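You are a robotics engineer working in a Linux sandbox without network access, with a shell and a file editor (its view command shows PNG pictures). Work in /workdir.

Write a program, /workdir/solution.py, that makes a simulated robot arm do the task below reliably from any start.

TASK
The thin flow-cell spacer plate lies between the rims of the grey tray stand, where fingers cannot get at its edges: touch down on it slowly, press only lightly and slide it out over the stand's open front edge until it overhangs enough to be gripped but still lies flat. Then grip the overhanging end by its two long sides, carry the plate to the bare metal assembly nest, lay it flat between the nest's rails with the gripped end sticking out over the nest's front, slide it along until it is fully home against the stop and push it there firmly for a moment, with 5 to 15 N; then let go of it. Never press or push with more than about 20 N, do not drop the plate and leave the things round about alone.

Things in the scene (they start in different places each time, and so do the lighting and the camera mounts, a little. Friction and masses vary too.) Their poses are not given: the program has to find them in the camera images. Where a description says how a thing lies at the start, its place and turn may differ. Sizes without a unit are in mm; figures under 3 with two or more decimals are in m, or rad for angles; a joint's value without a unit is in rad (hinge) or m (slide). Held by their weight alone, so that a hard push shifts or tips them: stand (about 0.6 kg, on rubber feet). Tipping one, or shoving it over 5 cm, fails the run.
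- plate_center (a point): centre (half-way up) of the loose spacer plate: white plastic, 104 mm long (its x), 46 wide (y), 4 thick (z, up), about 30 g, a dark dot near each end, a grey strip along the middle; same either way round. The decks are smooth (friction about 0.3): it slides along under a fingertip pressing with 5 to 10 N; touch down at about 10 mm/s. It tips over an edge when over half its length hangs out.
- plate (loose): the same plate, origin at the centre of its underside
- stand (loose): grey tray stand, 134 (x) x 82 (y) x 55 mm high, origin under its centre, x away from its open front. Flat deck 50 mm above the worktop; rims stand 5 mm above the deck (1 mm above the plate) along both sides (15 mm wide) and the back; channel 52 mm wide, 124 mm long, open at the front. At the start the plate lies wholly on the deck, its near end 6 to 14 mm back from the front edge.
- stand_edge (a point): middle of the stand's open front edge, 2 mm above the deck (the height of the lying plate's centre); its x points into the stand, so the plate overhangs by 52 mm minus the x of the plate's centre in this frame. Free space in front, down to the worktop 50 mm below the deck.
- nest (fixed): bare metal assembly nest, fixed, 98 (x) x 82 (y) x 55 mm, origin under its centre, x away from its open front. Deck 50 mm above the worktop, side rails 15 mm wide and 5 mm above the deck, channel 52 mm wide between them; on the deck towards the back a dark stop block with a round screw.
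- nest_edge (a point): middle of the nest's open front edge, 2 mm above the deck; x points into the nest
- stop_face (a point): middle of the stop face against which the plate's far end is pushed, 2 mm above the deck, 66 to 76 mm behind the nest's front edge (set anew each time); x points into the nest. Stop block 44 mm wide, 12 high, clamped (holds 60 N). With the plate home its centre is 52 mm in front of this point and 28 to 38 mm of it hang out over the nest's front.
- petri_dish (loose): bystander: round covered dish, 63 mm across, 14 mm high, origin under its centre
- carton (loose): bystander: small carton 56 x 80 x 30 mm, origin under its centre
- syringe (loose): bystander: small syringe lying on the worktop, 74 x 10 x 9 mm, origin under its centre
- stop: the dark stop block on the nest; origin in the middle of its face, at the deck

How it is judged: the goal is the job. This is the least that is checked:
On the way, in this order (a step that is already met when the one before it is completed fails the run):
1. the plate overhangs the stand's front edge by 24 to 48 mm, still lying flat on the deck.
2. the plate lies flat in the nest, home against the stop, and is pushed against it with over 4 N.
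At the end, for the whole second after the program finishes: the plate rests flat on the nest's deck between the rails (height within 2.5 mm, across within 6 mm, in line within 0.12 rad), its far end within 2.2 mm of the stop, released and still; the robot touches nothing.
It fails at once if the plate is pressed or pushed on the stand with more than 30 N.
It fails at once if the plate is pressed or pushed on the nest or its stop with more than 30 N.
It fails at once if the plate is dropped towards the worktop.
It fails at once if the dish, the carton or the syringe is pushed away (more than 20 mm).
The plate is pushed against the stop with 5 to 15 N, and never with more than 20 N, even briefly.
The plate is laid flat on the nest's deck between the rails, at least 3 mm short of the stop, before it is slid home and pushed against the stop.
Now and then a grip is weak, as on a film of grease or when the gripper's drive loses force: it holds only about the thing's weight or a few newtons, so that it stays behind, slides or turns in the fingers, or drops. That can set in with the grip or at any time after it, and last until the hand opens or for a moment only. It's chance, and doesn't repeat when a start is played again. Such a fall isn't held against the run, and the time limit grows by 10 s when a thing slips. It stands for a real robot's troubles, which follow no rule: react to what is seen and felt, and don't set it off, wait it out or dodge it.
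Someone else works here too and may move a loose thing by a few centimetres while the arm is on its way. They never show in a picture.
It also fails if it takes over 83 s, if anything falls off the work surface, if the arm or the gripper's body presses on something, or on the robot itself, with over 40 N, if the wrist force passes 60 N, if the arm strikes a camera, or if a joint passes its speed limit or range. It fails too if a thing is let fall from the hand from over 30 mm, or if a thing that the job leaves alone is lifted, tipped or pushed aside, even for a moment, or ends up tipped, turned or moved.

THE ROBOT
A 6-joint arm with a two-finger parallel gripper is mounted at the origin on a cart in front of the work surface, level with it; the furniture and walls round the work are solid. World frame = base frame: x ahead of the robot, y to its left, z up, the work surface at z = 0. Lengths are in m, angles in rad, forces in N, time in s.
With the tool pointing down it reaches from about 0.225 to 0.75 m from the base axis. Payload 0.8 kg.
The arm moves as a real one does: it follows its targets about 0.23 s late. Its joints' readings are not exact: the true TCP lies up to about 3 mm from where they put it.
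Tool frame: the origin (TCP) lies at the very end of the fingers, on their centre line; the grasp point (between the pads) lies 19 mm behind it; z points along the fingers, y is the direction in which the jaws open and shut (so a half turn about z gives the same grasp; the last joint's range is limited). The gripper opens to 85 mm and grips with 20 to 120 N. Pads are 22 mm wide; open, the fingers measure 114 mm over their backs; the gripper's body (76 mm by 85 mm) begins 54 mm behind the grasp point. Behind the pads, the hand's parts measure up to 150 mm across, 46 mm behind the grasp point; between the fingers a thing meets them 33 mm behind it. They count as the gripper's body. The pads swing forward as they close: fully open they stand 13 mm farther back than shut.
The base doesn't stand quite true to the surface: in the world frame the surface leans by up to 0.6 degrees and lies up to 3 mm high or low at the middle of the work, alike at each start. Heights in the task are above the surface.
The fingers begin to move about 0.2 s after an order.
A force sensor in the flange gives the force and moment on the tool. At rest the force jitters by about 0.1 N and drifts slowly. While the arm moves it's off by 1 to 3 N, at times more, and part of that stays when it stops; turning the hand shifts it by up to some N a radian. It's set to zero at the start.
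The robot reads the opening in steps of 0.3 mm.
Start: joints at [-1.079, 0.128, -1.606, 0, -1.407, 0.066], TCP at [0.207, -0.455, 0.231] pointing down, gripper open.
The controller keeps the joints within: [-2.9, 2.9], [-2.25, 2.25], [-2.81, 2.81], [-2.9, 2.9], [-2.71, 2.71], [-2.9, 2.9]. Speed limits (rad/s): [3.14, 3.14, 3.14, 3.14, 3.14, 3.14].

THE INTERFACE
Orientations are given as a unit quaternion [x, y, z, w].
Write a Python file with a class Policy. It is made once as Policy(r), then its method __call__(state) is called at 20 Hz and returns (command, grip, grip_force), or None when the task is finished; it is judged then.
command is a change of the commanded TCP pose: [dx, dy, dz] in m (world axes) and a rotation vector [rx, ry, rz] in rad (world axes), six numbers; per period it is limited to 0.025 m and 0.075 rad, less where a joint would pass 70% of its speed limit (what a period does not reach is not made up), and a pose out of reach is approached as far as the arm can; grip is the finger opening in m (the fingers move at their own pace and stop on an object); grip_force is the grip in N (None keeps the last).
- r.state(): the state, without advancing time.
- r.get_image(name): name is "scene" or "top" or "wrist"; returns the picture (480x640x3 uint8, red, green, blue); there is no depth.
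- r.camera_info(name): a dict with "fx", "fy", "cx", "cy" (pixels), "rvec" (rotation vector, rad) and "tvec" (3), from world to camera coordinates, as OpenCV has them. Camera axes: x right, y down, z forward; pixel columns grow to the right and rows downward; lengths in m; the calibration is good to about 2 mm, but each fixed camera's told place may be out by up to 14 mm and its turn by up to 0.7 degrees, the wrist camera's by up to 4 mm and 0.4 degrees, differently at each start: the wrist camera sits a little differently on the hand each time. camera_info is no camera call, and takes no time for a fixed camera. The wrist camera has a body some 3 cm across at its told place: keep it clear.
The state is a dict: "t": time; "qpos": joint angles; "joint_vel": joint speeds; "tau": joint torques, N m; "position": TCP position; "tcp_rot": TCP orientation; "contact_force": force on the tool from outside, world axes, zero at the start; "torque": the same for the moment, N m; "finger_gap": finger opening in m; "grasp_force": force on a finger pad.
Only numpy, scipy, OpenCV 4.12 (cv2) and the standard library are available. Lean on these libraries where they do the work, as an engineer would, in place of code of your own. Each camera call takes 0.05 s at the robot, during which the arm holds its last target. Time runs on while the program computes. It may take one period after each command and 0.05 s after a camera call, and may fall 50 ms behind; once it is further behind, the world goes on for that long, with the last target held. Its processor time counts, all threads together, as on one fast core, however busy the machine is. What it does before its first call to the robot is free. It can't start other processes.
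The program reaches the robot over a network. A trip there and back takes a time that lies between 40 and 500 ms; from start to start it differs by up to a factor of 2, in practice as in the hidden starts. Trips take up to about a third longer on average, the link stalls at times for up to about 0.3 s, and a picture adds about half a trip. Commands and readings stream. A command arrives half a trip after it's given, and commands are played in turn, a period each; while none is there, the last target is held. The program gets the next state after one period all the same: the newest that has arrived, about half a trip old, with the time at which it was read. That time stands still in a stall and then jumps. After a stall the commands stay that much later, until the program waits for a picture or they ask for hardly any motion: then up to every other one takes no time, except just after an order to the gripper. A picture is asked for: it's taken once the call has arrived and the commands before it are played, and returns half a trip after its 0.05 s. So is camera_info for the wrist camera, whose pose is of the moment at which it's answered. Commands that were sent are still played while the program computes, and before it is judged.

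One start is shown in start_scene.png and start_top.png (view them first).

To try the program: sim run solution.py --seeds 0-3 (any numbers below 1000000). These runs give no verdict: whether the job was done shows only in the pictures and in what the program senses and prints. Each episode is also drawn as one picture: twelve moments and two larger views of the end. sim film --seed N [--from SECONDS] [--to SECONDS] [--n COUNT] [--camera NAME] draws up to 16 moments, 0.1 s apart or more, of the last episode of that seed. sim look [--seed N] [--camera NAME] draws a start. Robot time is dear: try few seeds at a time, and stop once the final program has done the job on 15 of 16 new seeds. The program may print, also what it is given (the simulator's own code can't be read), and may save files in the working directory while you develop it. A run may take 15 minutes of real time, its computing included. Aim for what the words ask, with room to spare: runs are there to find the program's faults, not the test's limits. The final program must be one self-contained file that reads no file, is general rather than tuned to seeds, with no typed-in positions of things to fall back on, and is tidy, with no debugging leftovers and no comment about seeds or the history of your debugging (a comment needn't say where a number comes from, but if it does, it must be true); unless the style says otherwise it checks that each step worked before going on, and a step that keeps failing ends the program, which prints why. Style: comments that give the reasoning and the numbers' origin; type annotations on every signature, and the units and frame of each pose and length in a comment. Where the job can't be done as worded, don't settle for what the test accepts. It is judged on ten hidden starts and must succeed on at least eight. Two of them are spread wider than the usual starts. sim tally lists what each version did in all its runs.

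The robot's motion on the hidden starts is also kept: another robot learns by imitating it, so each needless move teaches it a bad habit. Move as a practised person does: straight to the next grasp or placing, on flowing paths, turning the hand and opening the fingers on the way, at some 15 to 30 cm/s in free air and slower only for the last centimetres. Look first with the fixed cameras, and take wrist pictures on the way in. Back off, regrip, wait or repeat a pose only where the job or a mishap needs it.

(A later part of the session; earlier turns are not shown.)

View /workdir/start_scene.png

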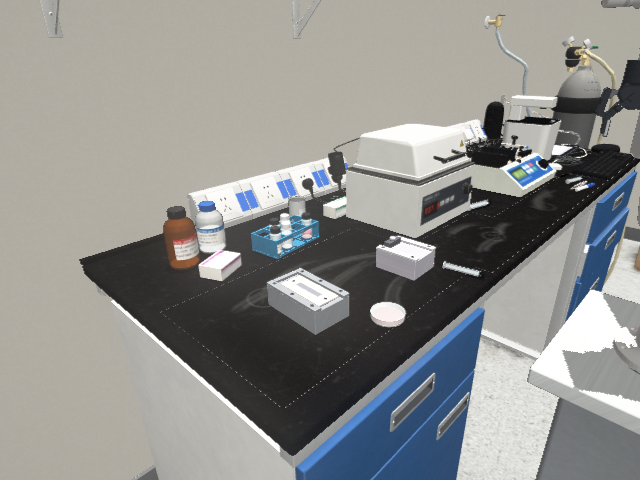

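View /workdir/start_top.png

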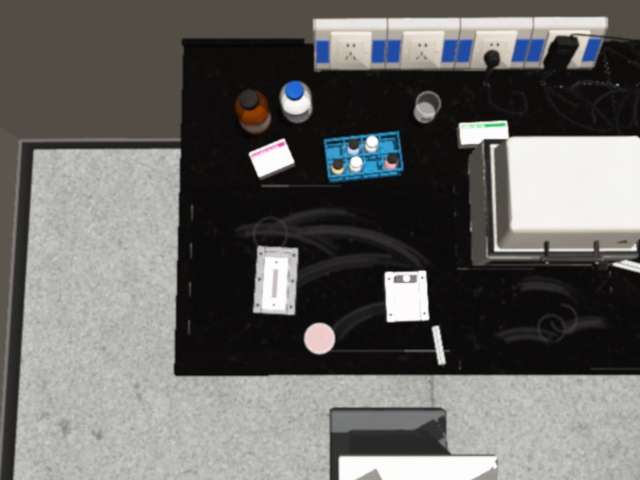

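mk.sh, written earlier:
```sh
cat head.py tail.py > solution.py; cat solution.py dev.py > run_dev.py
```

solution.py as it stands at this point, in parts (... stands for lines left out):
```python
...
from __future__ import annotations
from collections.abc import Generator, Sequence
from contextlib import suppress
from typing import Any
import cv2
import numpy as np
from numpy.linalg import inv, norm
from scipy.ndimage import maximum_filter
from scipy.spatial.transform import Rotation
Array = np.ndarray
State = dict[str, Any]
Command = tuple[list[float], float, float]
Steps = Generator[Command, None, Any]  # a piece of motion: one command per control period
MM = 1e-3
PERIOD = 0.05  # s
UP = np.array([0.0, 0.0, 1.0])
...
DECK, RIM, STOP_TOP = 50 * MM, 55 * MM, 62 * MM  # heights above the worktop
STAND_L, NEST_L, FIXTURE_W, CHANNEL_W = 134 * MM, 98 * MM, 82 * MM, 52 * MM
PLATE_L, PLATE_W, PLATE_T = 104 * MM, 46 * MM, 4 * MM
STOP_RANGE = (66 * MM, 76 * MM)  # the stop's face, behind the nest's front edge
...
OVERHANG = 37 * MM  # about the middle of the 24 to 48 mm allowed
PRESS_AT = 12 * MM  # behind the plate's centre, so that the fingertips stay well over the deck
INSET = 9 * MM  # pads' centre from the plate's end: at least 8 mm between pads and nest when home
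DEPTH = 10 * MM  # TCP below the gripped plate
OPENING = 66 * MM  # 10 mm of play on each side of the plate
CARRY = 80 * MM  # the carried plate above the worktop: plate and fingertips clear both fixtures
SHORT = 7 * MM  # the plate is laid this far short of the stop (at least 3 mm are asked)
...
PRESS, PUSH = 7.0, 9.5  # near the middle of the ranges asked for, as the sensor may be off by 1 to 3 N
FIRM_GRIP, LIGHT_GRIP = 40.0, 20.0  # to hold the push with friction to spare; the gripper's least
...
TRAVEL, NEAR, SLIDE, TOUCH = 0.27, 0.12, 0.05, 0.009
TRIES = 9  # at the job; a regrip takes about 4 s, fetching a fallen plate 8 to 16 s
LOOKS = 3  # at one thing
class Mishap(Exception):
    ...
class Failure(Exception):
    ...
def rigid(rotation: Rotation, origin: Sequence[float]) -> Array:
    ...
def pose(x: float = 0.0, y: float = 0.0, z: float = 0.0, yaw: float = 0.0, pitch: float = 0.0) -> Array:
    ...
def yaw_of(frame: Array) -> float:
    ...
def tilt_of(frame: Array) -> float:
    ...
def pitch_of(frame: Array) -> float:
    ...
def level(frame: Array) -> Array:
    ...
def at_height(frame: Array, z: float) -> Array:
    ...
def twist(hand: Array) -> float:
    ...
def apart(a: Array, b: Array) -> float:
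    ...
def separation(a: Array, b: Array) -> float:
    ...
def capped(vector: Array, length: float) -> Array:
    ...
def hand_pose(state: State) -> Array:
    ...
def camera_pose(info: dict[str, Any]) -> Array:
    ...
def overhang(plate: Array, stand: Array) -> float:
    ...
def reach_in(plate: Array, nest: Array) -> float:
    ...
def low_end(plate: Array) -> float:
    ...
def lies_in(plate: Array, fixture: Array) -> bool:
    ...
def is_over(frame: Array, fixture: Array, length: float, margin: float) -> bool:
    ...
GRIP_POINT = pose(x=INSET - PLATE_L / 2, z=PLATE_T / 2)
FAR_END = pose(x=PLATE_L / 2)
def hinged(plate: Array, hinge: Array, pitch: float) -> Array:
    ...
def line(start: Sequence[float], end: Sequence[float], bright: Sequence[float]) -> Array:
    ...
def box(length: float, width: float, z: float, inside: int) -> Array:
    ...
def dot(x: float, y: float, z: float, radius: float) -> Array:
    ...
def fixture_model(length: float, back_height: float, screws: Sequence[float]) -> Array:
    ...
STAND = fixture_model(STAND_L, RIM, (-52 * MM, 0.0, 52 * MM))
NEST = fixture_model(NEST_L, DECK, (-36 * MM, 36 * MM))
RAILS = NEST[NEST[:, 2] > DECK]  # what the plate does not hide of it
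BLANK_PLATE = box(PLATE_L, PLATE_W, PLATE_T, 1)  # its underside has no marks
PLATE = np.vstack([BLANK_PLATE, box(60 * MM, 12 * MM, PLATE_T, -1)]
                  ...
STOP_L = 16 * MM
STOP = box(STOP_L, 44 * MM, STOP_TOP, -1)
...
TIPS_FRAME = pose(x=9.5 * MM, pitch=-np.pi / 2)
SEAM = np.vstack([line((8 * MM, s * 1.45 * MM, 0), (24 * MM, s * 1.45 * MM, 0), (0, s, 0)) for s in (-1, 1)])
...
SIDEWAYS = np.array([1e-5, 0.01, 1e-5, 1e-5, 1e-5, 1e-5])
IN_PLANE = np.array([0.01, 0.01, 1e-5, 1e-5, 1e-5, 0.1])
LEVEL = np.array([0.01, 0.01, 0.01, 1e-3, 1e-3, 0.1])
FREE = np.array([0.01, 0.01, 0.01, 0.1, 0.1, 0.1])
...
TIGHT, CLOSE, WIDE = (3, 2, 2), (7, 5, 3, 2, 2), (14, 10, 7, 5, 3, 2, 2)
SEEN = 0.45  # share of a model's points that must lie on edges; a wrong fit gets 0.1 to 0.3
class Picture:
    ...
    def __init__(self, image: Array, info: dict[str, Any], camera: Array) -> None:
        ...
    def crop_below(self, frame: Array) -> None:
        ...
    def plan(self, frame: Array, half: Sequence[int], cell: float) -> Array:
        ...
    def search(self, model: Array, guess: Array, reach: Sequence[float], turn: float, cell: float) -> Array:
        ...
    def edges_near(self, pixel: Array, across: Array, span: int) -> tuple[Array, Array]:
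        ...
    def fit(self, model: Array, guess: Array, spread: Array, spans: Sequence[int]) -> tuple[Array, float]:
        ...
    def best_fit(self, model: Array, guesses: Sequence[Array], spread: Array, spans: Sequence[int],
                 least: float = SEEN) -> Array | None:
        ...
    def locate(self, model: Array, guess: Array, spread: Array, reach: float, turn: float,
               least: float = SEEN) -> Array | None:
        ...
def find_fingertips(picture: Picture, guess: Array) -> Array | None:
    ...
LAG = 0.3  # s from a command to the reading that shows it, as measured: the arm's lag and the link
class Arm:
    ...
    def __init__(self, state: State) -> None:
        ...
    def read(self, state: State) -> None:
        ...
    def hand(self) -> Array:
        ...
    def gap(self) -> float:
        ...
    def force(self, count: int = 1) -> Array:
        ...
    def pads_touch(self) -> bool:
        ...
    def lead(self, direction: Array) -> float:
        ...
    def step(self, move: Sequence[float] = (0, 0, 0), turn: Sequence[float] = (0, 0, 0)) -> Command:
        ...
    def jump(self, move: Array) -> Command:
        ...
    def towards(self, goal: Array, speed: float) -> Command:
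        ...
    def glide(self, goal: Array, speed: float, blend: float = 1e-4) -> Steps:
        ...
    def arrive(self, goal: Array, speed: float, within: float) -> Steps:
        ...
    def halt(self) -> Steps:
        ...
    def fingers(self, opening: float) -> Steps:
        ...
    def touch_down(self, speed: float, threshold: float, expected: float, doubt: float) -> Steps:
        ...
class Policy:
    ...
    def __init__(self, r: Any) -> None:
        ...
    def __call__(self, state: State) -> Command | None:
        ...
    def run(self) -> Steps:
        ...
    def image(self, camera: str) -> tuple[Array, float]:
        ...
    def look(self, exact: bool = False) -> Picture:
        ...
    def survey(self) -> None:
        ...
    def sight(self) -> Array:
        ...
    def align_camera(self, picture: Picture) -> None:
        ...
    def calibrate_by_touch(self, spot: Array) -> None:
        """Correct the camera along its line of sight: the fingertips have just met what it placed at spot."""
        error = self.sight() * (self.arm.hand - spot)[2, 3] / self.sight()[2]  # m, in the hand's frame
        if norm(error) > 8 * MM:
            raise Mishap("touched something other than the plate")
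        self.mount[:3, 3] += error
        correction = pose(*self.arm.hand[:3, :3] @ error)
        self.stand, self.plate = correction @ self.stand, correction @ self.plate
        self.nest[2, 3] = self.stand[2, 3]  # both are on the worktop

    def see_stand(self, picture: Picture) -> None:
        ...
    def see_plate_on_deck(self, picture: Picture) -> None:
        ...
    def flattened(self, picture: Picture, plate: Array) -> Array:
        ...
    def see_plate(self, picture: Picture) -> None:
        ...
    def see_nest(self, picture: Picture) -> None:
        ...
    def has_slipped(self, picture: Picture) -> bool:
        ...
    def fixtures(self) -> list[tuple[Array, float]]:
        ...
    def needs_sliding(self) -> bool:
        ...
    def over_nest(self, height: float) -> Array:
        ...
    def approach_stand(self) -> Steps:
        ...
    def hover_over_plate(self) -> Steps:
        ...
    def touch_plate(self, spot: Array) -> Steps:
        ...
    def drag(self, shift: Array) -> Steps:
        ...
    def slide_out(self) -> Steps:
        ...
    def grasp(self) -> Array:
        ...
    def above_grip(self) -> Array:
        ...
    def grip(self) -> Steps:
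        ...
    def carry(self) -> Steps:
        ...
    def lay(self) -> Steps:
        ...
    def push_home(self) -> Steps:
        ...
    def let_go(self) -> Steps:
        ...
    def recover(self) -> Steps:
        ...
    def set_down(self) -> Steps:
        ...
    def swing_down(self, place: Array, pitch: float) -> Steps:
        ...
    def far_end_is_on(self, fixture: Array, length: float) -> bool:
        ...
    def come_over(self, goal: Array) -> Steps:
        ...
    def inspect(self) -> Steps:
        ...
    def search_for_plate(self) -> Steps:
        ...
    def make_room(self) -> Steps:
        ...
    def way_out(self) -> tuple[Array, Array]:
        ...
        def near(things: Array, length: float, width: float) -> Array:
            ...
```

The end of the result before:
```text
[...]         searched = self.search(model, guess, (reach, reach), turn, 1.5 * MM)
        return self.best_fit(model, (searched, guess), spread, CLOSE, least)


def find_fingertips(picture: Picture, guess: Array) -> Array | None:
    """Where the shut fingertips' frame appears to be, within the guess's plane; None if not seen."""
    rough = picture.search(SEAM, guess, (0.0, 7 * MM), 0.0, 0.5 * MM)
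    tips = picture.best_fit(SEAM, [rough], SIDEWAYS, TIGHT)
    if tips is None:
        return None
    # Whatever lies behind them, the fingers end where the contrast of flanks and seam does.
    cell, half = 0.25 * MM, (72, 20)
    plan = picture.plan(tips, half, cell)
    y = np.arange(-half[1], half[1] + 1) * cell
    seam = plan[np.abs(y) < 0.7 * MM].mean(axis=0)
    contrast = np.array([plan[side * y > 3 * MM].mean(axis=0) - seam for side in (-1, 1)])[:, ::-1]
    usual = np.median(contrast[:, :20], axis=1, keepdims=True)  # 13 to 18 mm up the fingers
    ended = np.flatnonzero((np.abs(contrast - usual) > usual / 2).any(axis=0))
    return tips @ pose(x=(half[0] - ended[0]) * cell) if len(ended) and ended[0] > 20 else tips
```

```bash
cd /workdir && sed -n 280,405p tail.py
```

```text
        plate, share = picture.fit(self.face, hand @ before, FREE, CLOSE)
        if share < 0.65:
            # Gripped by one end, a slipping plate turns about the pads, at most until it hangs down.
            turned = [hinged(hand @ before, GRIP_POINT, pitch - pitch_of(before))
                      for pitch in np.arange(-0.16, 1.7, 0.08)]
            plate = picture.best_fit(self.face, [hand @ before, *turned], FREE, WIDE)
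        if plate is not None:
            self.held = inv(hand) @ self.flattened(picture, plate)
        elif not self.arm.pads_touch():  # if it is still felt, glare hides it
            self.arm.holding = False
            raise Mishap("the plate is gone from the fingers")
        return apart(self.held @ FAR_END, before @ FAR_END) > 5 * MM

    def fixtures(self) -> list[tuple[Array, float]]:
        """Stand and nest, each with its length (m)."""
        return [(self.stand, STAND_L), (self.nest, NEST_L)]

    def needs_sliding(self) -> bool:
        """Whether the plate is on the stand with its overhang not well inside the 24 to 48 mm allowed."""
        on_stand = is_over(self.plate, self.stand, STAND_L, 0.0) and (self.plate - self.stand)[2, 3] > DECK / 2
        return on_stand and not 28 * MM < overhang(self.plate, self.stand) < 46 * MM

    def over_nest(self, height: float) -> Array:
        """The hand's pose that holds the plate level over its place in the nest, height (m) above the worktop."""
        return self.nest @ pose(x=self.stop - SHORT - (NEST_L + PLATE_L) / 2, z=height) @ inv(self.held)

    # The job's steps

    def approach_stand(self) -> Steps:
        """Swing in from the stand's front, shutting the fingers, and look on the way down."""
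        self.arm.opening = 0.0
        yield from self.arm.glide(self.stand @ pose(x=-0.09, z=0.18), TRAVEL, blend=0.08)
        yield from self.arm.arrive(self.stand @ pose(x=0.0, z=0.125), TRAVEL, within=0.05)
        picture = self.look()
        self.align_camera(picture)
        rough = self.stand
        self.see_stand(picture)
        self.nest = pose(*(self.stand - rough)[:3, 3]) @ self.nest  # the top camera errs alike for both

    def hover_over_plate(self) -> Steps:
        """Come down with the shut fingertips and look once more, as the stand may have been moved.

        Returns the hand's pose at which they would touch the plate.
        """
        arm = self.arm
        arm.opening = 0.0
        tip = pose(x=PRESS_AT, z=PLATE_T)  # plate frame
        for _ in range(LOOKS):
            # 12 mm up, the fingertips clear the rims despite the camera's remaining error in height.
            hover = level(self.plate) @ tip @ pose(z=12 * MM)
            yield from arm.arrive(hover, NEAR, within=12 * MM)
            picture = self.look(exact=True)
            self.see_stand(picture)
            self.see_plate_on_deck(picture)
            spot = level(self.plate) @ tip
            if norm((spot - hover)[:2, 3]) < 8 * MM and arm.gap < 2 * MM:
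                return spot
        raise Mishap("the stand does not keep still")

    def touch_plate(self, spot: Array) -> Steps:
        """Touch down slowly at this hand pose, give or take 8 mm in height."""
        yield from self.arm.glide(spot @ pose(z=6 * MM), NEAR)
        self.free = yield from self.arm.touch_down(TOUCH, 2.0, spot[2, 3], 8 * MM)

    def drag(self, shift: Array) -> Steps:
        """Draw the touched plate along by a level shift (m, world) under a light press, and lift off."""
        arm = self.arm
        hand_end, target_end = (pose(*shift) @ start for start in (arm.hand, arm.target))
        # Take back the lead that the lag left, except 0.8 mm: the arm gives about 7 N per mm.
        yield arm.jump(UP * (LAG * TOUCH - 0.8 * MM))
        for period in range(round((2.0 + norm(shift) / SLIDE) / PERIOD)):
            if apart(arm.hand, hand_end) < 5 * MM:  # it covers the rest before the lift takes effect
                break
            felt = arm.force(3) - self.free
            if norm(felt) > 17.0:  # N; sliding takes a third of the press
                raise Mishap("the plate does not slide freely")
            # The press eases by about 4 N as the plate gets going, so until then it is fed.
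            excess = felt[2] - PRESS if period * PERIOD > 0.6 else -4.0
            speed = min(SLIDE, norm(arm.velocity[:2]) + 0.2 * PERIOD)
            along = capped((target_end - arm.target)[:3, 3] * (1, 1, 0), speed * PERIOD)
            yield arm.step(along + UP * max(excess, -5.0) * 0.25 * MM * PERIOD)
        self.plate = pose(*shift) @ self.plate
        yield from arm.glide(pose(z=25 * MM) @ arm.target, NEAR, blend=15 * MM)

    def slide_out(self) -> Steps:
        """Draw the plate over the stand's front edge, then check it on the way to its end."""
        arm = self.arm
        spot = yield from self.hover_over_plate()
        yield from self.touch_plate(spot)
        if lies_in(self.plate, self.stand):
            self.calibrate_by_touch(spot)
        yield from self.drag(-self.stand[:3, 0] * (OVERHANG - overhang(self.plate, self.stand)))
        arm.opening = OPENING
        yield from arm.arrive(self.above_grip(), NEAR, within=14 * MM)
        picture = self.look(exact=True)
        self.see_stand(picture)
        self.see_plate(picture)
        if self.needs_sliding():
            raise Mishap(f"the plate overhangs by {overhang(self.plate, self.stand) / MM:.0f} mm")

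    def grasp(self) -> Array:
        """The upright hand's pose for gripping the plate's end."""
        grasp = level(self.plate @ GRIP_POINT) @ pose(z=-DEPTH - PLATE_T / 2)
        # A plate that lies on the worktop is taken by the very tips, which at its width stand
        # 2.5 mm behind the TCP; they stay 1 mm above the worktop.
        if low_end(self.plate) < DECK / 2:
            grasp[2, 3] = max(grasp[2, 3], low_end(self.plate) - 1.5 * MM)
        return grasp

    def above_grip(self) -> Array:
        """The hand's pose from which the wrist camera has the whole plate in view before the grip."""
        return level(self.plate @ GRIP_POINT) @ pose(z=20 * MM)

    def grip(self) -> Steps:
        """Go down astride the plate's end and close on its long sides."""
        arm, grasp = self.arm, self.grasp()
        arm.grip_force = FIRM_GRIP
        yield from arm.arrive(self.above_grip(), NEAR, within=12 * MM)  # no move, unless the plate was elsewhere
        # The fingers are ordered early, as they are slow to start; but a grip by the tips needs its full depth.
        deep = (self.plate - grasp)[2, 3] > 0.8 * DEPTH
        yield from arm.arrive(grasp, NEAR, within=12 * MM if deep else 3 * MM)
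        yield from arm.glide(grasp, NEAR)
        yield from arm.fingers(0.0)
        if abs(arm.gap - PLATE_W) > 4 * MM:
            raise Mishap("the fingers did not close on the plate's sides")
        arm.holding = True
```

```bash
cd /workdir && sh mk.sh && cat summ.py && ls d | tail -5 && sim run run_dev.py --seeds 40-41
```

```text
import sys,pickle,numpy as np,glob
np.set_printoptions(precision=1,suppress=True,linewidth=200)
for f in sorted(sum([glob.glob(f'd/{a}*') for a in sys.argv[1:]],[])):
    log,pics,fits=pickle.load(open(f,'rb'))
    F=np.array([l['contact_force'] for l in log]); ph=np.array([l['phase'] for l in log]); t=np.array([l['t'] for l in log])
    def idx(p): return np.flatnonzero([p in x for x in ph])
    try:
        i=idx('touch_plate/touch_down'); f0=np.median(F[i[-8:-2]],0); s=np.flatnonzero(ph=='slide_out/drag')
        j=idx('lay/touch_down'); f1=np.median(F[j[-8:-2]],0); p=idx('push_home'); x=log[-1]['nest'][:3,0]
        g=idx('grip/fingers')
        print(f[2:-4],'mount',1e3*(log[-1]['mount']-log[0]['mount'])[:3,3],'touch %.1fs peak %.1f slide %.1f..%.1f'%(t[i[-1]]-t[i[0]],(F[s,2]-f0[2]).max(),(F[s[14:],2]-f0[2]).min(),(F[s[14:],2]-f0[2]).max()),
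          'grip',F[g[-1]]-F[g[3]],'lay %.1fs Fz %.1f'%(t[j[-1]]-t[j[0]],(F[p[:8],2]-f1[2]).max()),'push %.1fs %.1f Fz %.1f Fy %.1f'%(t[p[-1]]-t[p[0]],(-(F[p]-f1)@x).max(),(F[p,2]-f1[2]).max(),abs((F[p]-f1)@log[-1]['nest'][:3,1]).max()),'pic',np.round([1e3*(q['rd'][-1]['t']-q['rd'][-2]['t']) for q in pics[1:]]).max(), 'maxdt',np.diff(t).max().round(2))
    except Exception as e: print(f,e)
    best={}
    for n,m,d,q in fits: best[n,m]=max(best.get((n,m),(0,0)),(q,d[2]))
    print('     ',' '.join(f'{n}{m[:3]}:{q:.2f}/{z:.1f}' for (n,m),(q,z) in best.items()))
r037_768.pkl
r037_825.pkl
r039_17974.pkl
r040_40982.pkl
r040_41003.pkl
seed 40: ran (16.89 s, 0.33 s of it while the program computed)
  peaks (forces smoothed over 0.04 s; joint_speed as a share of its limit): {'wrist_N': 11.94, 'joint_speed': 0.23}
  printed:
    The plate is home.
    d/r042_90255.pkl
seed 41: ran (19.78 s, 0.34 s of it while the program computed)
  peaks (forces smoothed over 0.04 s; joint_speed as a share of its limit): {'wrist_N': 12.31, 'joint_speed': 0.25}
  printed:
    The plate is home.
    d/r042_90195.pkl
seed 40 drawn, picture: /workdir/pics/film_44_40.png
seed 41 drawn, picture: /workdir/pics/film_44_41.png
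2 run
```

```bash
cd /workdir && python3 summ.py r042
```

View /workdir/pics/film_44_40.png

```text
r042_90195 mount [-1.6 -0.3 -1. ] touch 1.3s peak 8.7 slide 5.1..6.6 grip [-1.5  0.   3.3] lay 0.9s Fz 4.1 push 2.1s 10.9 Fz 7.5 Fy 0.6 pic 308.0 maxdt 0.44
      1sta:1.00/0.0 1nes:0.83/0.0 1sto:0.95/0.0 2sea:0.62/129.7 2sta:0.93/5.1 3sta:0.89/4.7 3pla:0.77/54.7 4sta:0.65/3.2 4pla:0.92/52.9 5pla:0.81/68.9 6pla:0.82/84.4 7pla:0.71/74.4 7nes:0.86/3.8 8nes:0.94/4.5 8pla:0.89/53.8
r042_90255 mount [ 1.6 -3.1  5.3] touch 0.6s peak 9.6 slide 5.7..7.1 grip [-1.3 -0.3  2.3] lay 1.0s Fz 4.4 push 2.1s 10.6 Fz 6.7 Fy 1.2 pic 167.0 maxdt 0.42
      1sta:0.99/-0.0 1nes:1.00/0.0 1sto:0.90/0.0 2sea:1.00/140.9 2sta:0.85/-0.9 3sta:0.87/-1.0 3pla:0.86/49.0 4sta:0.70/4.7 4pla:0.99/54.6 5pla:0.91/72.1 6pla:0.91/84.8 7pla:0.89/74.9 7nes:0.85/3.6 8nes:0.90/3.7 8pla:0.93/54.1
```

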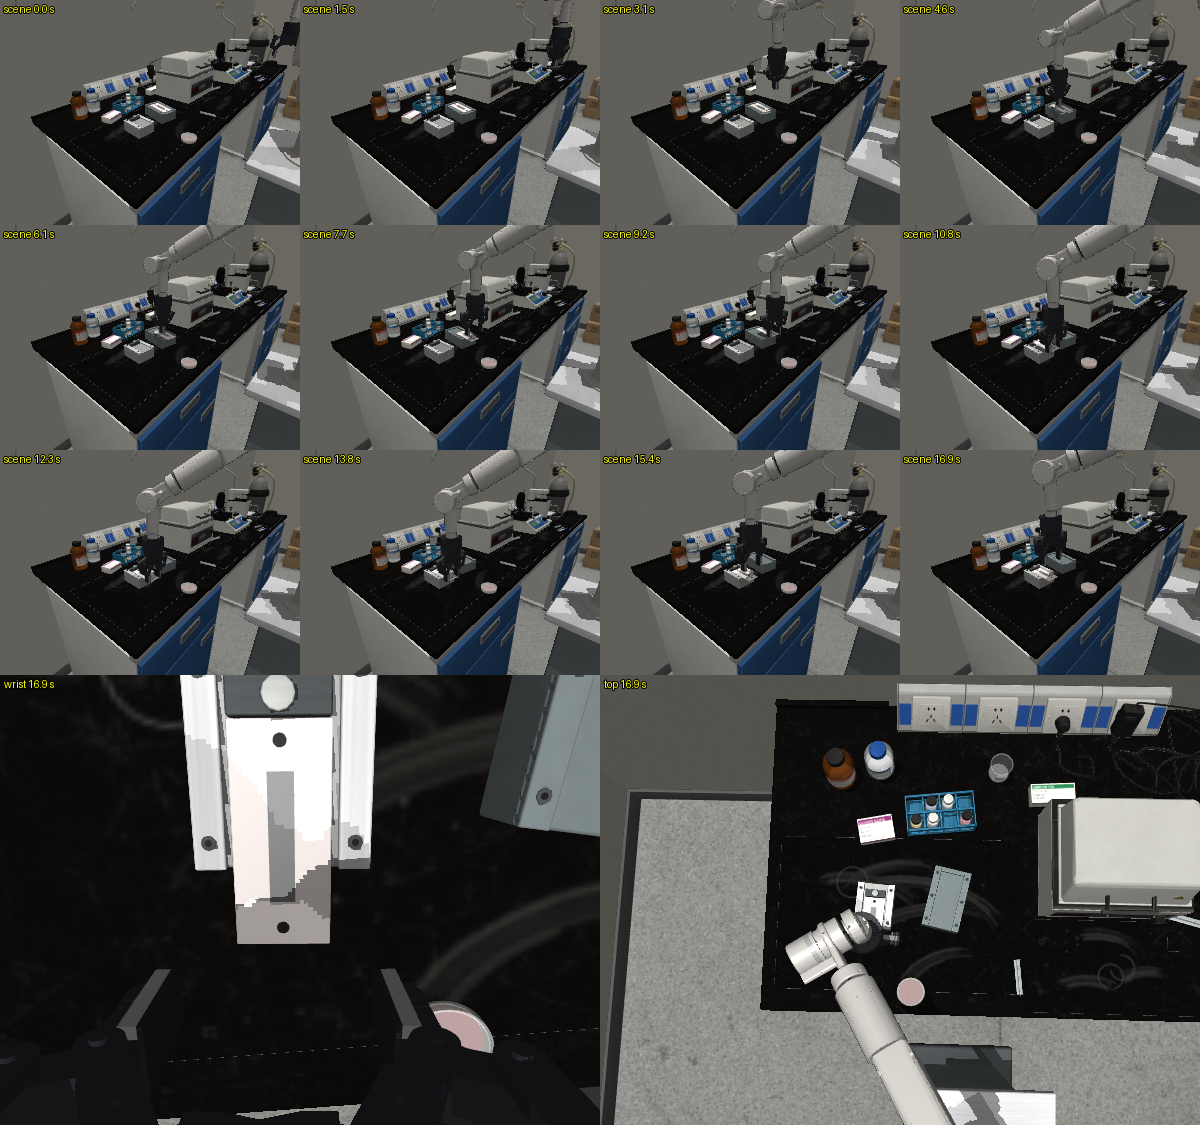

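```bash
cd /workdir && cat > spd.py <<'E'
import sys,pickle,numpy as np,glob
for f in sorted(glob.glob('d/r0[34]*')):
    log,pics,fits=pickle.load(open(f,'rb'))
    ph=np.array([l['phase'] for l in log]); t=np.array([l['t'] for l in log]); z=np.array([l['position'][2] for l in log]); F=np.array([l['contact_force'][2] for l in log])
    i=np.flatnonzero(['slide_out/touch_plate/touch_down' in x for x in ph])
    if not len(i): continue
    i=i[:np.argmax(np.diff(np.r_[i,10**9])>1)+1]
    e=i[-1]+1; k=np.flatnonzero(t<t[e]-0.04)[-1]; j=np.flatnonzero(t<t[k]-0.09)[-1]
    print(f,'dur %.1f  speed %.0f mm/s'%(t[e]-t[i[0]],1e3*(z[j]-z[k])/(t[k]-t[j])), 'mount z %.1f'%(1e3*(log[e+3]['mount']-log[0]['mount'])[2,3]))
E
python3 spd.py
```

```text
d/r032_62730.pkl dur 1.0  speed 9 mm/s mount z 1.5
d/r033_64772.pkl dur 0.8  speed 6 mm/s mount z 4.4
d/r035_41089.pkl dur 1.0  speed 11 mm/s mount z 1.6
d/r036_73675.pkl dur 1.1  speed 9 mm/s mount z 3.4
d/r037_768.pkl dur 0.8  speed 11 mm/s mount z 4.0
d/r037_825.pkl dur 1.0  speed 9 mm/s mount z 0.7
d/r039_17974.pkl dur 1.1  speed 12 mm/s mount z 3.8
d/r040_40982.pkl dur 0.8  speed 10 mm/s mount z 4.0
d/r040_41003.pkl dur 1.0  speed 9 mm/s mount z 0.7
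d/r042_90195.pkl dur 1.4  speed 9 mm/s mount z -1.0
d/r042_90255.pkl dur 0.7  speed 7 mm/s mount z 5.3
```

```bash
cd /workdir && cat > cal.py <<'E'
import sys,pickle,numpy as np,glob
out=[]
for f in sorted(glob.glob('d/r0*')):
    try:
        log,pics,fits=pickle.load(open(f,'rb'))
        ph=np.array([l['phase'] for l in log])
        i=np.flatnonzero(['touch_down' in x for x in ph])
        i=i[:np.argmax(np.diff(np.r_[i,10**9])>1)+1]; e=i[-1]
        d=1e3*(log[e+3]['mount']-log[e-2]['mount'])[:3,3]
        out.append((f[2:6],round(float(np.linalg.norm(d)*np.sign(d[2])),1)))
    except Exception as x: pass
print(out)
E
python3 cal.py
```

```text
[('r002', 1.3), ('r003', -1.4), ('r003', 4.9), ('r003', 5.5), ('r003', 3.4), ('r007', 1.8), ('r007', 3.1), ('r009', 4.8), ('r009', 3.6), ('r009', -0.2), ('r009', 2.6), ('r011', -0.9), ('r013', 0.3), ('r013', 2.3), ('r013', -4.5), ('r017', -1.0), ('r017', 1.0), ('r019', 1.1), ('r020', 1.0), ('r021', 1.8), ('r021', 1.0), ('r023', 0.6), ('r024', 3.5), ('r025', -0.7), ('r026', 2.0), ('r027', 1.3), ('r028', 2.4), ('r029', 1.3), ('r029', -0.1), ('r029', 1.3), ('r029', 4.2), ('r032', 2.7), ('r033', 5.4), ('r035', 2.3), ('r036', 3.1), ('r037', 4.5), ('r037', 1.8), ('r039', 3.5), ('r040', 4.5), ('r040', 1.8), ('r042', -1.6), ('r042', 5.6)]
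```

```bash
cd /workdir && python3 - <<'E'
s=open('tail.py').read()
s=s.replace("        if norm(error) > 8 * MM:\n","        if norm(error) > 10 * MM:  # up to 6 mm were seen\n")
open('tail.py','w').write(s)
E
sh mk.sh; awk 'length>120' solution.py; sim run solution.py --seeds 100-107
```

```text
seed 100: ran (17.42 s, 0.28 s of it while the program computed)
  peaks (forces smoothed over 0.04 s; joint_speed as a share of its limit): {'wrist_N': 12.88, 'joint_speed': 0.32}
  printed:
    The plate is home.
seed 101: ran (28.06 s, 0.27 s of it while the program computed)
  peaks (forces smoothed over 0.04 s; joint_speed as a share of its limit): {'wrist_N': 12.12, 'joint_speed': 0.24}
  printed:
    Try 1: felt nothing where the surface should be.
    Try 2: the released plate is not home.
    The plate is home.
seed 102: ran (18.63 s, 0.28 s of it while the program computed)
  peaks (forces smoothed over 0.04 s; joint_speed as a share of its limit): {'wrist_N': 12.24, 'joint_speed': 0.25}
  printed:
    The plate is home.
seed 103: ran (17.47 s, 0.28 s of it while the program computed)
  peaks (forces smoothed over 0.04 s; joint_speed as a share of its limit): {'wrist_N': 11.72, 'joint_speed': 0.2}
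  printed:
    The plate is home.
seed 104: ran (18.13 s, 0.33 s of it while the program computed)
  peaks (forces smoothed over 0.04 s; joint_speed as a share of its limit): {'wrist_N': 12.28, 'joint_speed': 0.26}
  printed:
    The plate is home.
seed 105: ran (18.53 s, 0.33 s of it while the program computed)
  peaks (forces smoothed over 0.04 s; joint_speed as a share of its limit): {'wrist_N': 12.53, 'joint_speed': 0.26}
  printed:
    The plate is home.
seed 106: ran (21.92 s, 0.42 s of it while the program computed)
  peaks (forces smoothed over 0.04 s; joint_speed as a share of its limit): {'wrist_N': 10.79, 'joint_speed': 0.24}
  printed:
    Try 1: the plate slipped as it was lifted.
    Try 2: the plate slipped out of the fingers.
    The plate is home.
seed 107: ran (17.78 s, 0.38 s of it while the program computed)
  peaks (forces smoothed over 0.04 s; joint_speed as a share of its limit): {'wrist_N': 11.82, 'joint_speed': 0.27}
  printed:
    The plate is home.
seed 100 drawn, picture: /workdir/pics/film_52_100.png
seed 101 drawn, picture: /workdir/pics/film_52_101.png
seed 102 drawn, picture: /workdir/pics/film_52_102.png
seed 103 drawn, picture: /workdir/pics/film_52_103.png
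seed 104 drawn, picture: /workdir/pics/film_52_104.png
seed 105 drawn, picture: /workdir/pics/film_52_105.png
seed 106 drawn, picture: /workdir/pics/film_52_106.png
seed 107 drawn, picture: /workdir/pics/film_52_107.png
8 run
```

View /workdir/pics/film_52_101.png

View /workdir/pics/film_52_106.png

```bash
cd /workdir && sim film --seed 101 --from 9 --to 24 --n 16 --camera wrist
```

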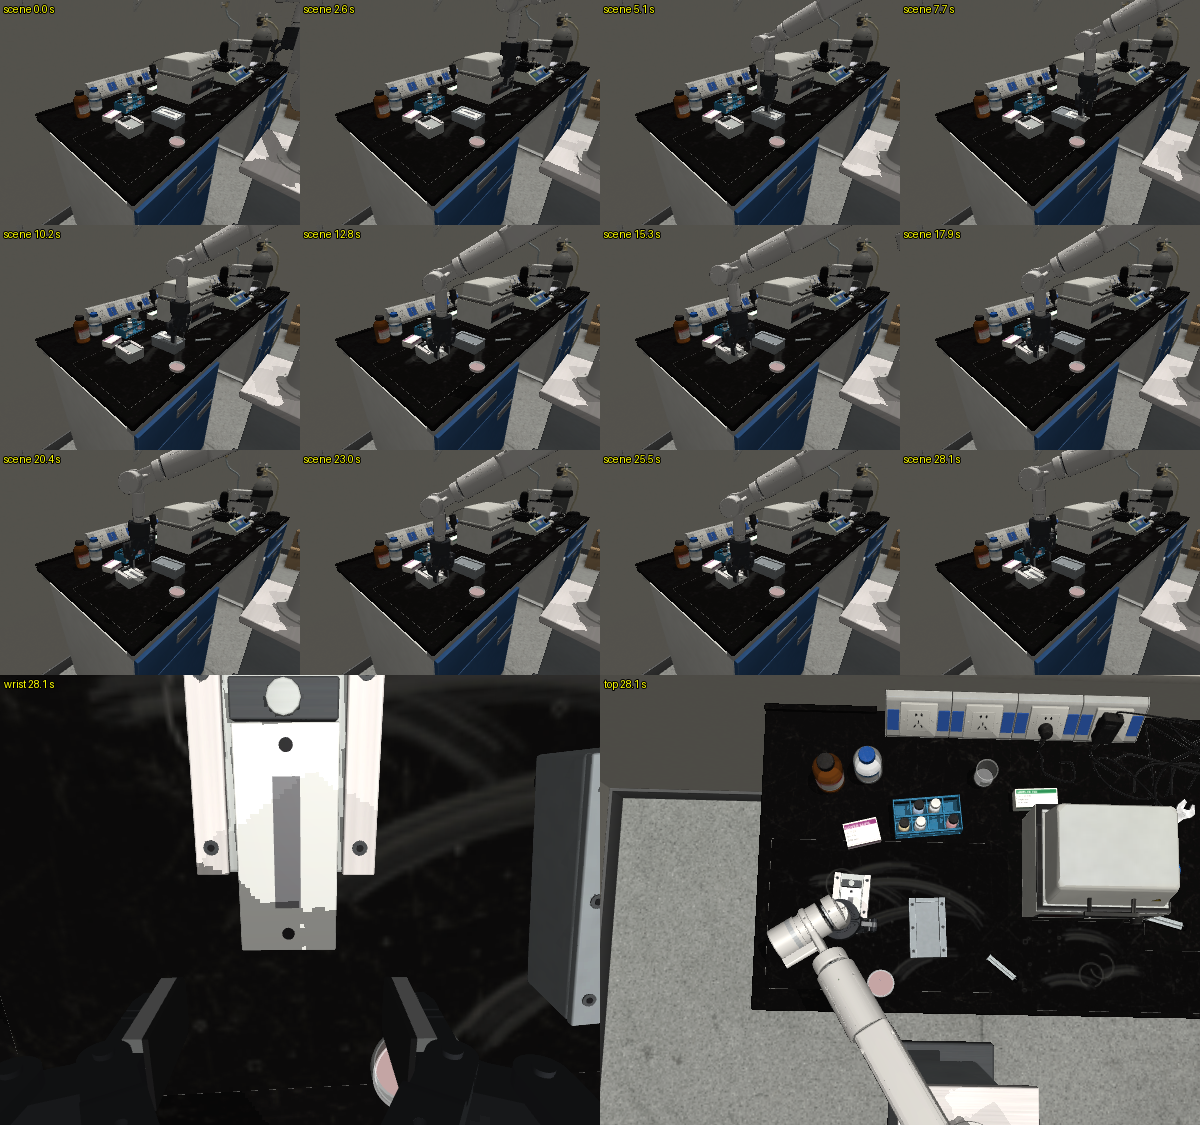

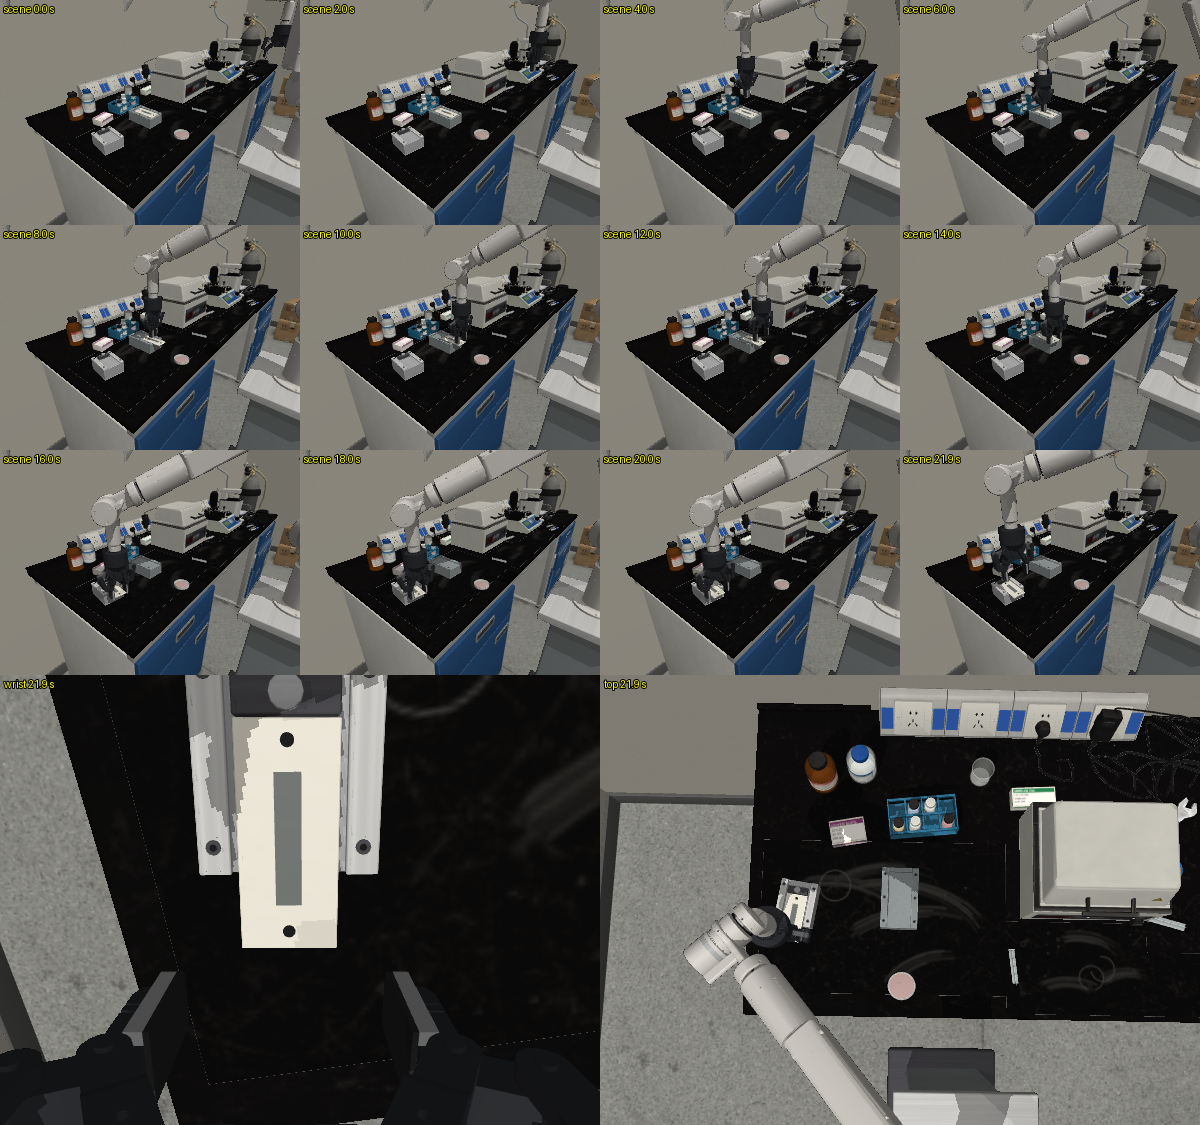

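```text
picture: /workdir/pics/part_0_101.png
```

View /workdir/pics/part_0_101.png

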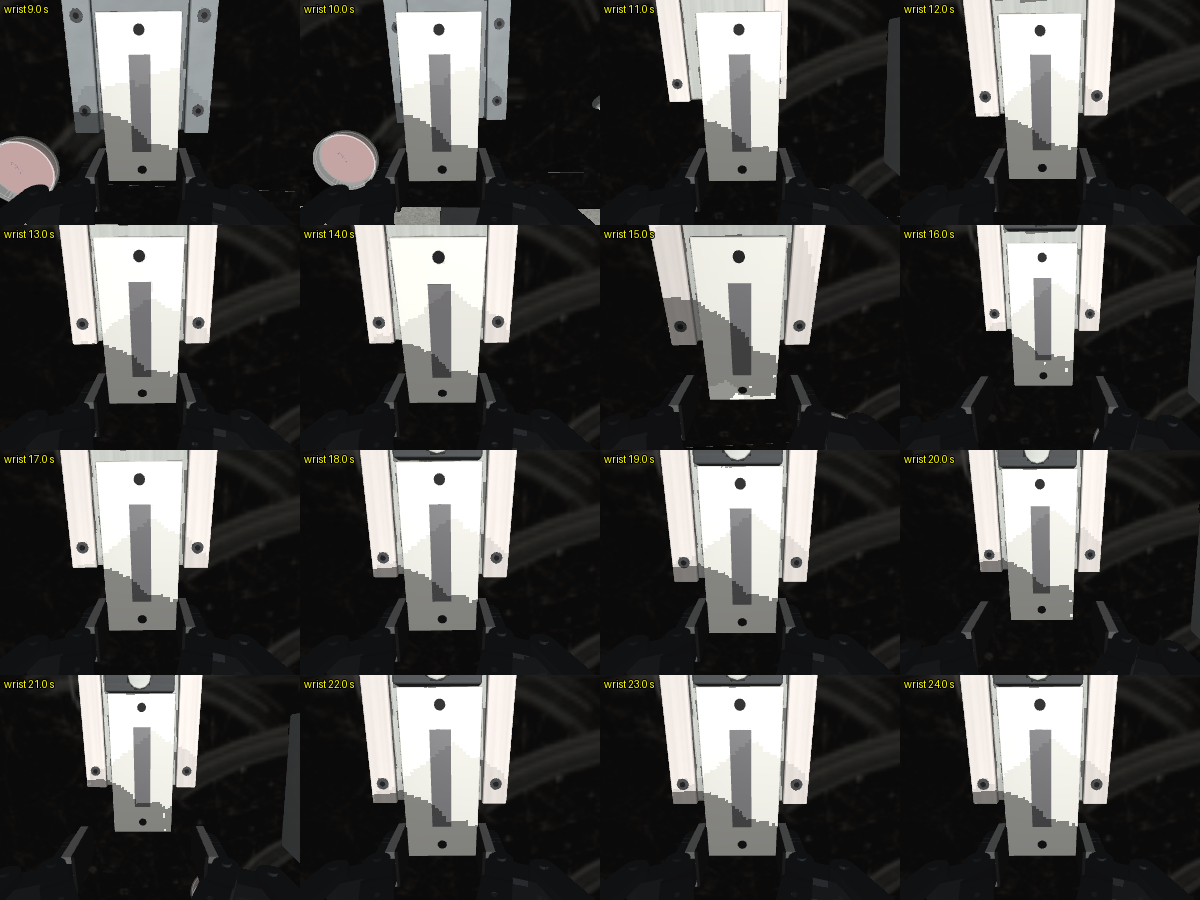

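```bash
cd /workdir && sim run solution.py --seeds 108-115
```

```text
seed 108: ran (17.67 s, 0.27 s of it while the program computed)
  peaks (forces smoothed over 0.04 s; joint_speed as a share of its limit): {'wrist_N': 11.82, 'joint_speed': 0.31}
  printed:
    The plate is home.
seed 109: ran (18.16 s, 0.28 s of it while the program computed)
  peaks (forces smoothed over 0.04 s; joint_speed as a share of its limit): {'wrist_N': 13.36, 'joint_speed': 0.23}
  printed:
    The plate is home.
seed 110: ran (17.43 s, 0.28 s of it while the program computed)
  peaks (forces smoothed over 0.04 s; joint_speed as a share of its limit): {'wrist_N': 12.74, 'joint_speed': 0.23}
  printed:
    The plate is home.
seed 111: ran (17.47 s, 0.28 s of it while the program computed)
  peaks (forces smoothed over 0.04 s; joint_speed as a share of its limit): {'wrist_N': 13.11, 'joint_speed': 0.26}
  printed:
    The plate is home.
seed 112: ran (18.62 s, 0.25 s of it while the program computed)
  peaks (forces smoothed over 0.04 s; joint_speed as a share of its limit): {'wrist_N': 13.27, 'joint_speed': 0.24}
  printed:
    The plate is home.
seed 113: ran (17.92 s, 0.28 s of it while the program computed)
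  peaks (forces smoothed over 0.04 s; joint_speed as a share of its limit): {'wrist_N': 12.93, 'joint_speed': 0.22}
  printed:
    The plate is home.
seed 114: ran (21.07 s, 0.34 s of it while the program computed)
  peaks (forces smoothed over 0.04 s; joint_speed as a share of its limit): {'wrist_N': 12.22, 'joint_speed': 0.23}
  printed:
    Try 1: the plate slipped as it was lifted.
    The plate is home.
seed 115: ran (17.07 s, 0.29 s of it while the program computed)
  peaks (forces smoothed over 0.04 s; joint_speed as a share of its limit): {'wrist_N': 14.45, 'joint_speed': 0.27}
  printed:
    The plate is home.
seed 108 drawn, picture: /workdir/pics/film_60_108.png
seed 109 drawn, picture: /workdir/pics/film_60_109.png
seed 110 drawn, picture: /workdir/pics/film_60_110.png
seed 111 drawn, picture: /workdir/pics/film_60_111.png
seed 112 drawn, picture: /workdir/pics/film_60_112.png
seed 113 drawn, picture: /workdir/pics/film_60_113.png
seed 114 drawn, picture: /workdir/pics/film_60_114.png
seed 115 drawn, picture: /workdir/pics/film_60_115.png
8 run
```

```bash
cd /workdir && python3 - <<'E'
import cv2,glob,numpy as np
t=[]
for s in range(100,116):
    im=cv2.imread(sorted(glob.glob(f'pics/film_*_{s}.png'))[-1])
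    c=im[675:975,130:440].copy(); cv2.putText(c,str(s),(5,290),0,0.7,(0,255,255),2); t.append(c)
cv2.imwrite('ends.png',np.vstack([np.hstack(t[i:i+4]) for i in range(0,16,4)]))
E
sim tally; grep -niE 'seed|debug|todo|open\(' solution.py; wc -l solution.py
```

View /workdir/ends.png

```text
versions 1-9: 23 runs
version 10, m_swing.py: 1 runs, on seeds 21; peak wrist force 13 N, highest fall 24 mm, largest shift of a thing to be left alone 0 mm
version 11, m_swing2.py: 1 runs, on seeds 22; peak wrist force 13 N, highest fall 57 mm, largest shift of a thing to be left alone 0 mm
version 12, m_drop.py: 1 runs, on seeds 23; peak wrist force 12 N, highest fall 13 mm, largest shift of a thing to be left alone 0 mm
version 13, m_swing.py: 2 runs, on seeds 19,24; peak wrist force 15 N, highest fall 16 mm, largest shift of a thing to be left alone 0 mm
version 14, m_swing.py: 1 runs, on seeds 19; peak wrist force 27 N, highest fall 0 mm, largest shift of a thing to be left alone 0 mm
version 15, run_dev.py: 6 runs, on seeds 30-35; peak wrist force 13 N, highest fall 0 mm, largest shift of a thing to be left alone 0 mm
version 16, m_swing.py: 2 runs, on seeds 19,36; peak wrist force 12 N, highest fall 4 mm, largest shift of a thing to be left alone 0 mm
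version 17, m_swing2.py: 2 runs, on seeds 37-38; peak wrist force 15 N, highest fall 23 mm, largest shift of a thing to be left alone 4 mm
version 18, m_swing.py: 1 runs, on seeds 36; peak wrist force 11 N, highest fall 1 mm, largest shift of a thing to be left alone 0 mm
version 19, m_swing2.py: 2 runs, on seeds 37-38; peak wrist force 36 N, highest fall 9 mm, largest shift of a thing to be left alone 5 mm
version 20, run_dev.py: 2 runs, on seeds 40-41; peak wrist force 12 N, highest fall 0 mm, largest shift of a thing to be left alone 0 mm
version 21, solution.py as it stands: 16 runs, on seeds 100-115; peak wrist force 14 N, highest fall 2 mm, largest shift of a thing to be left alone 0 mm
1002 solution.py
```

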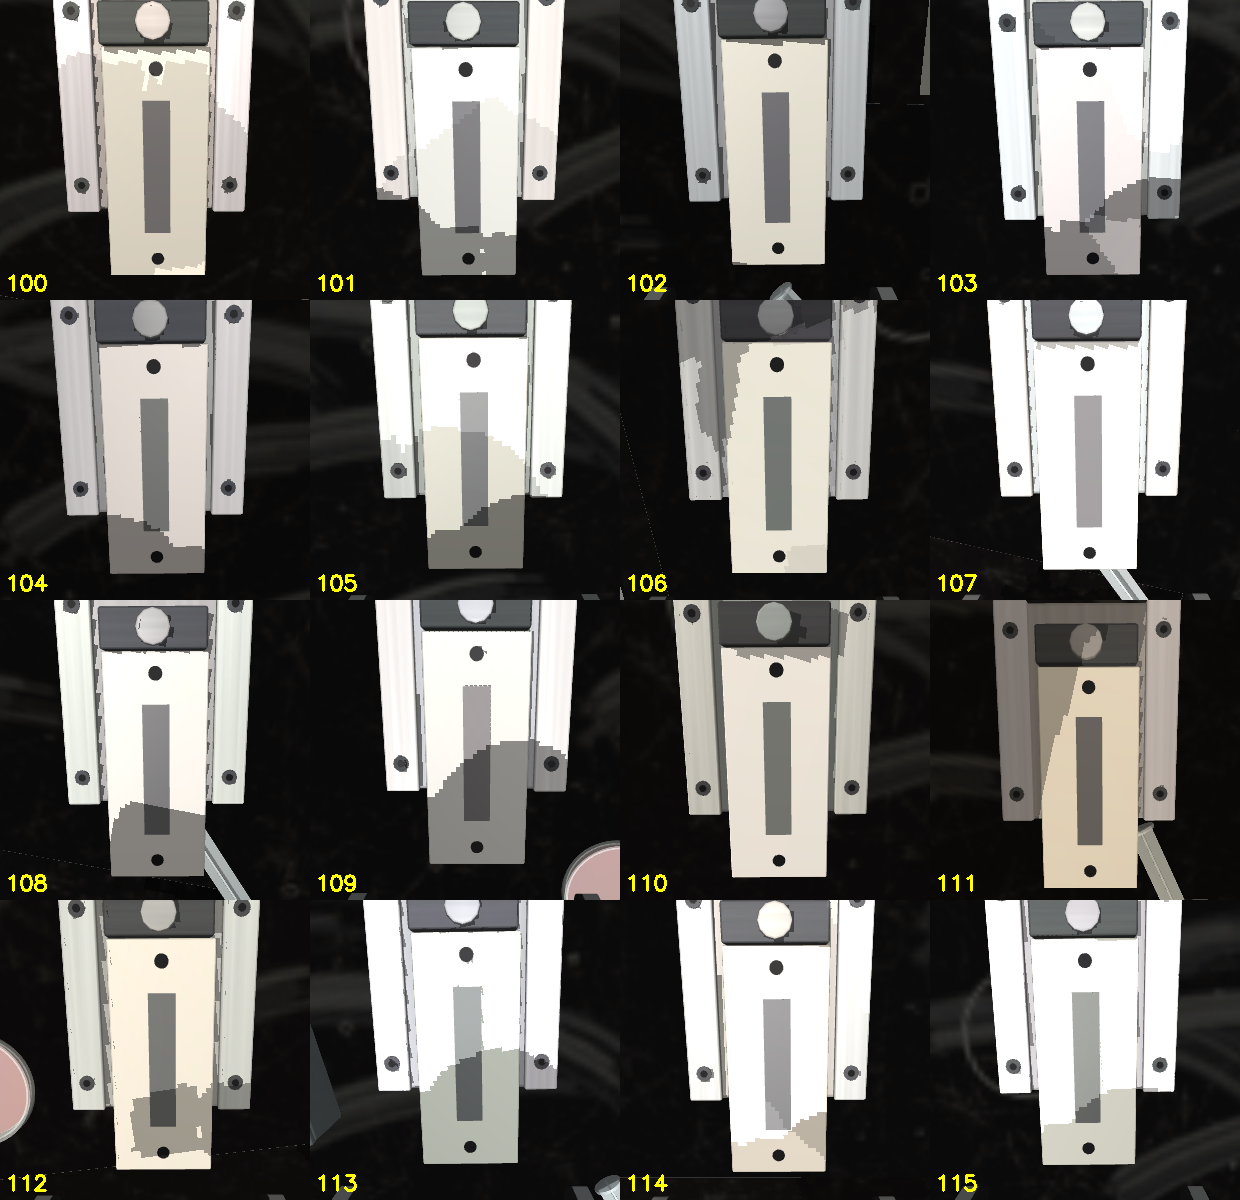

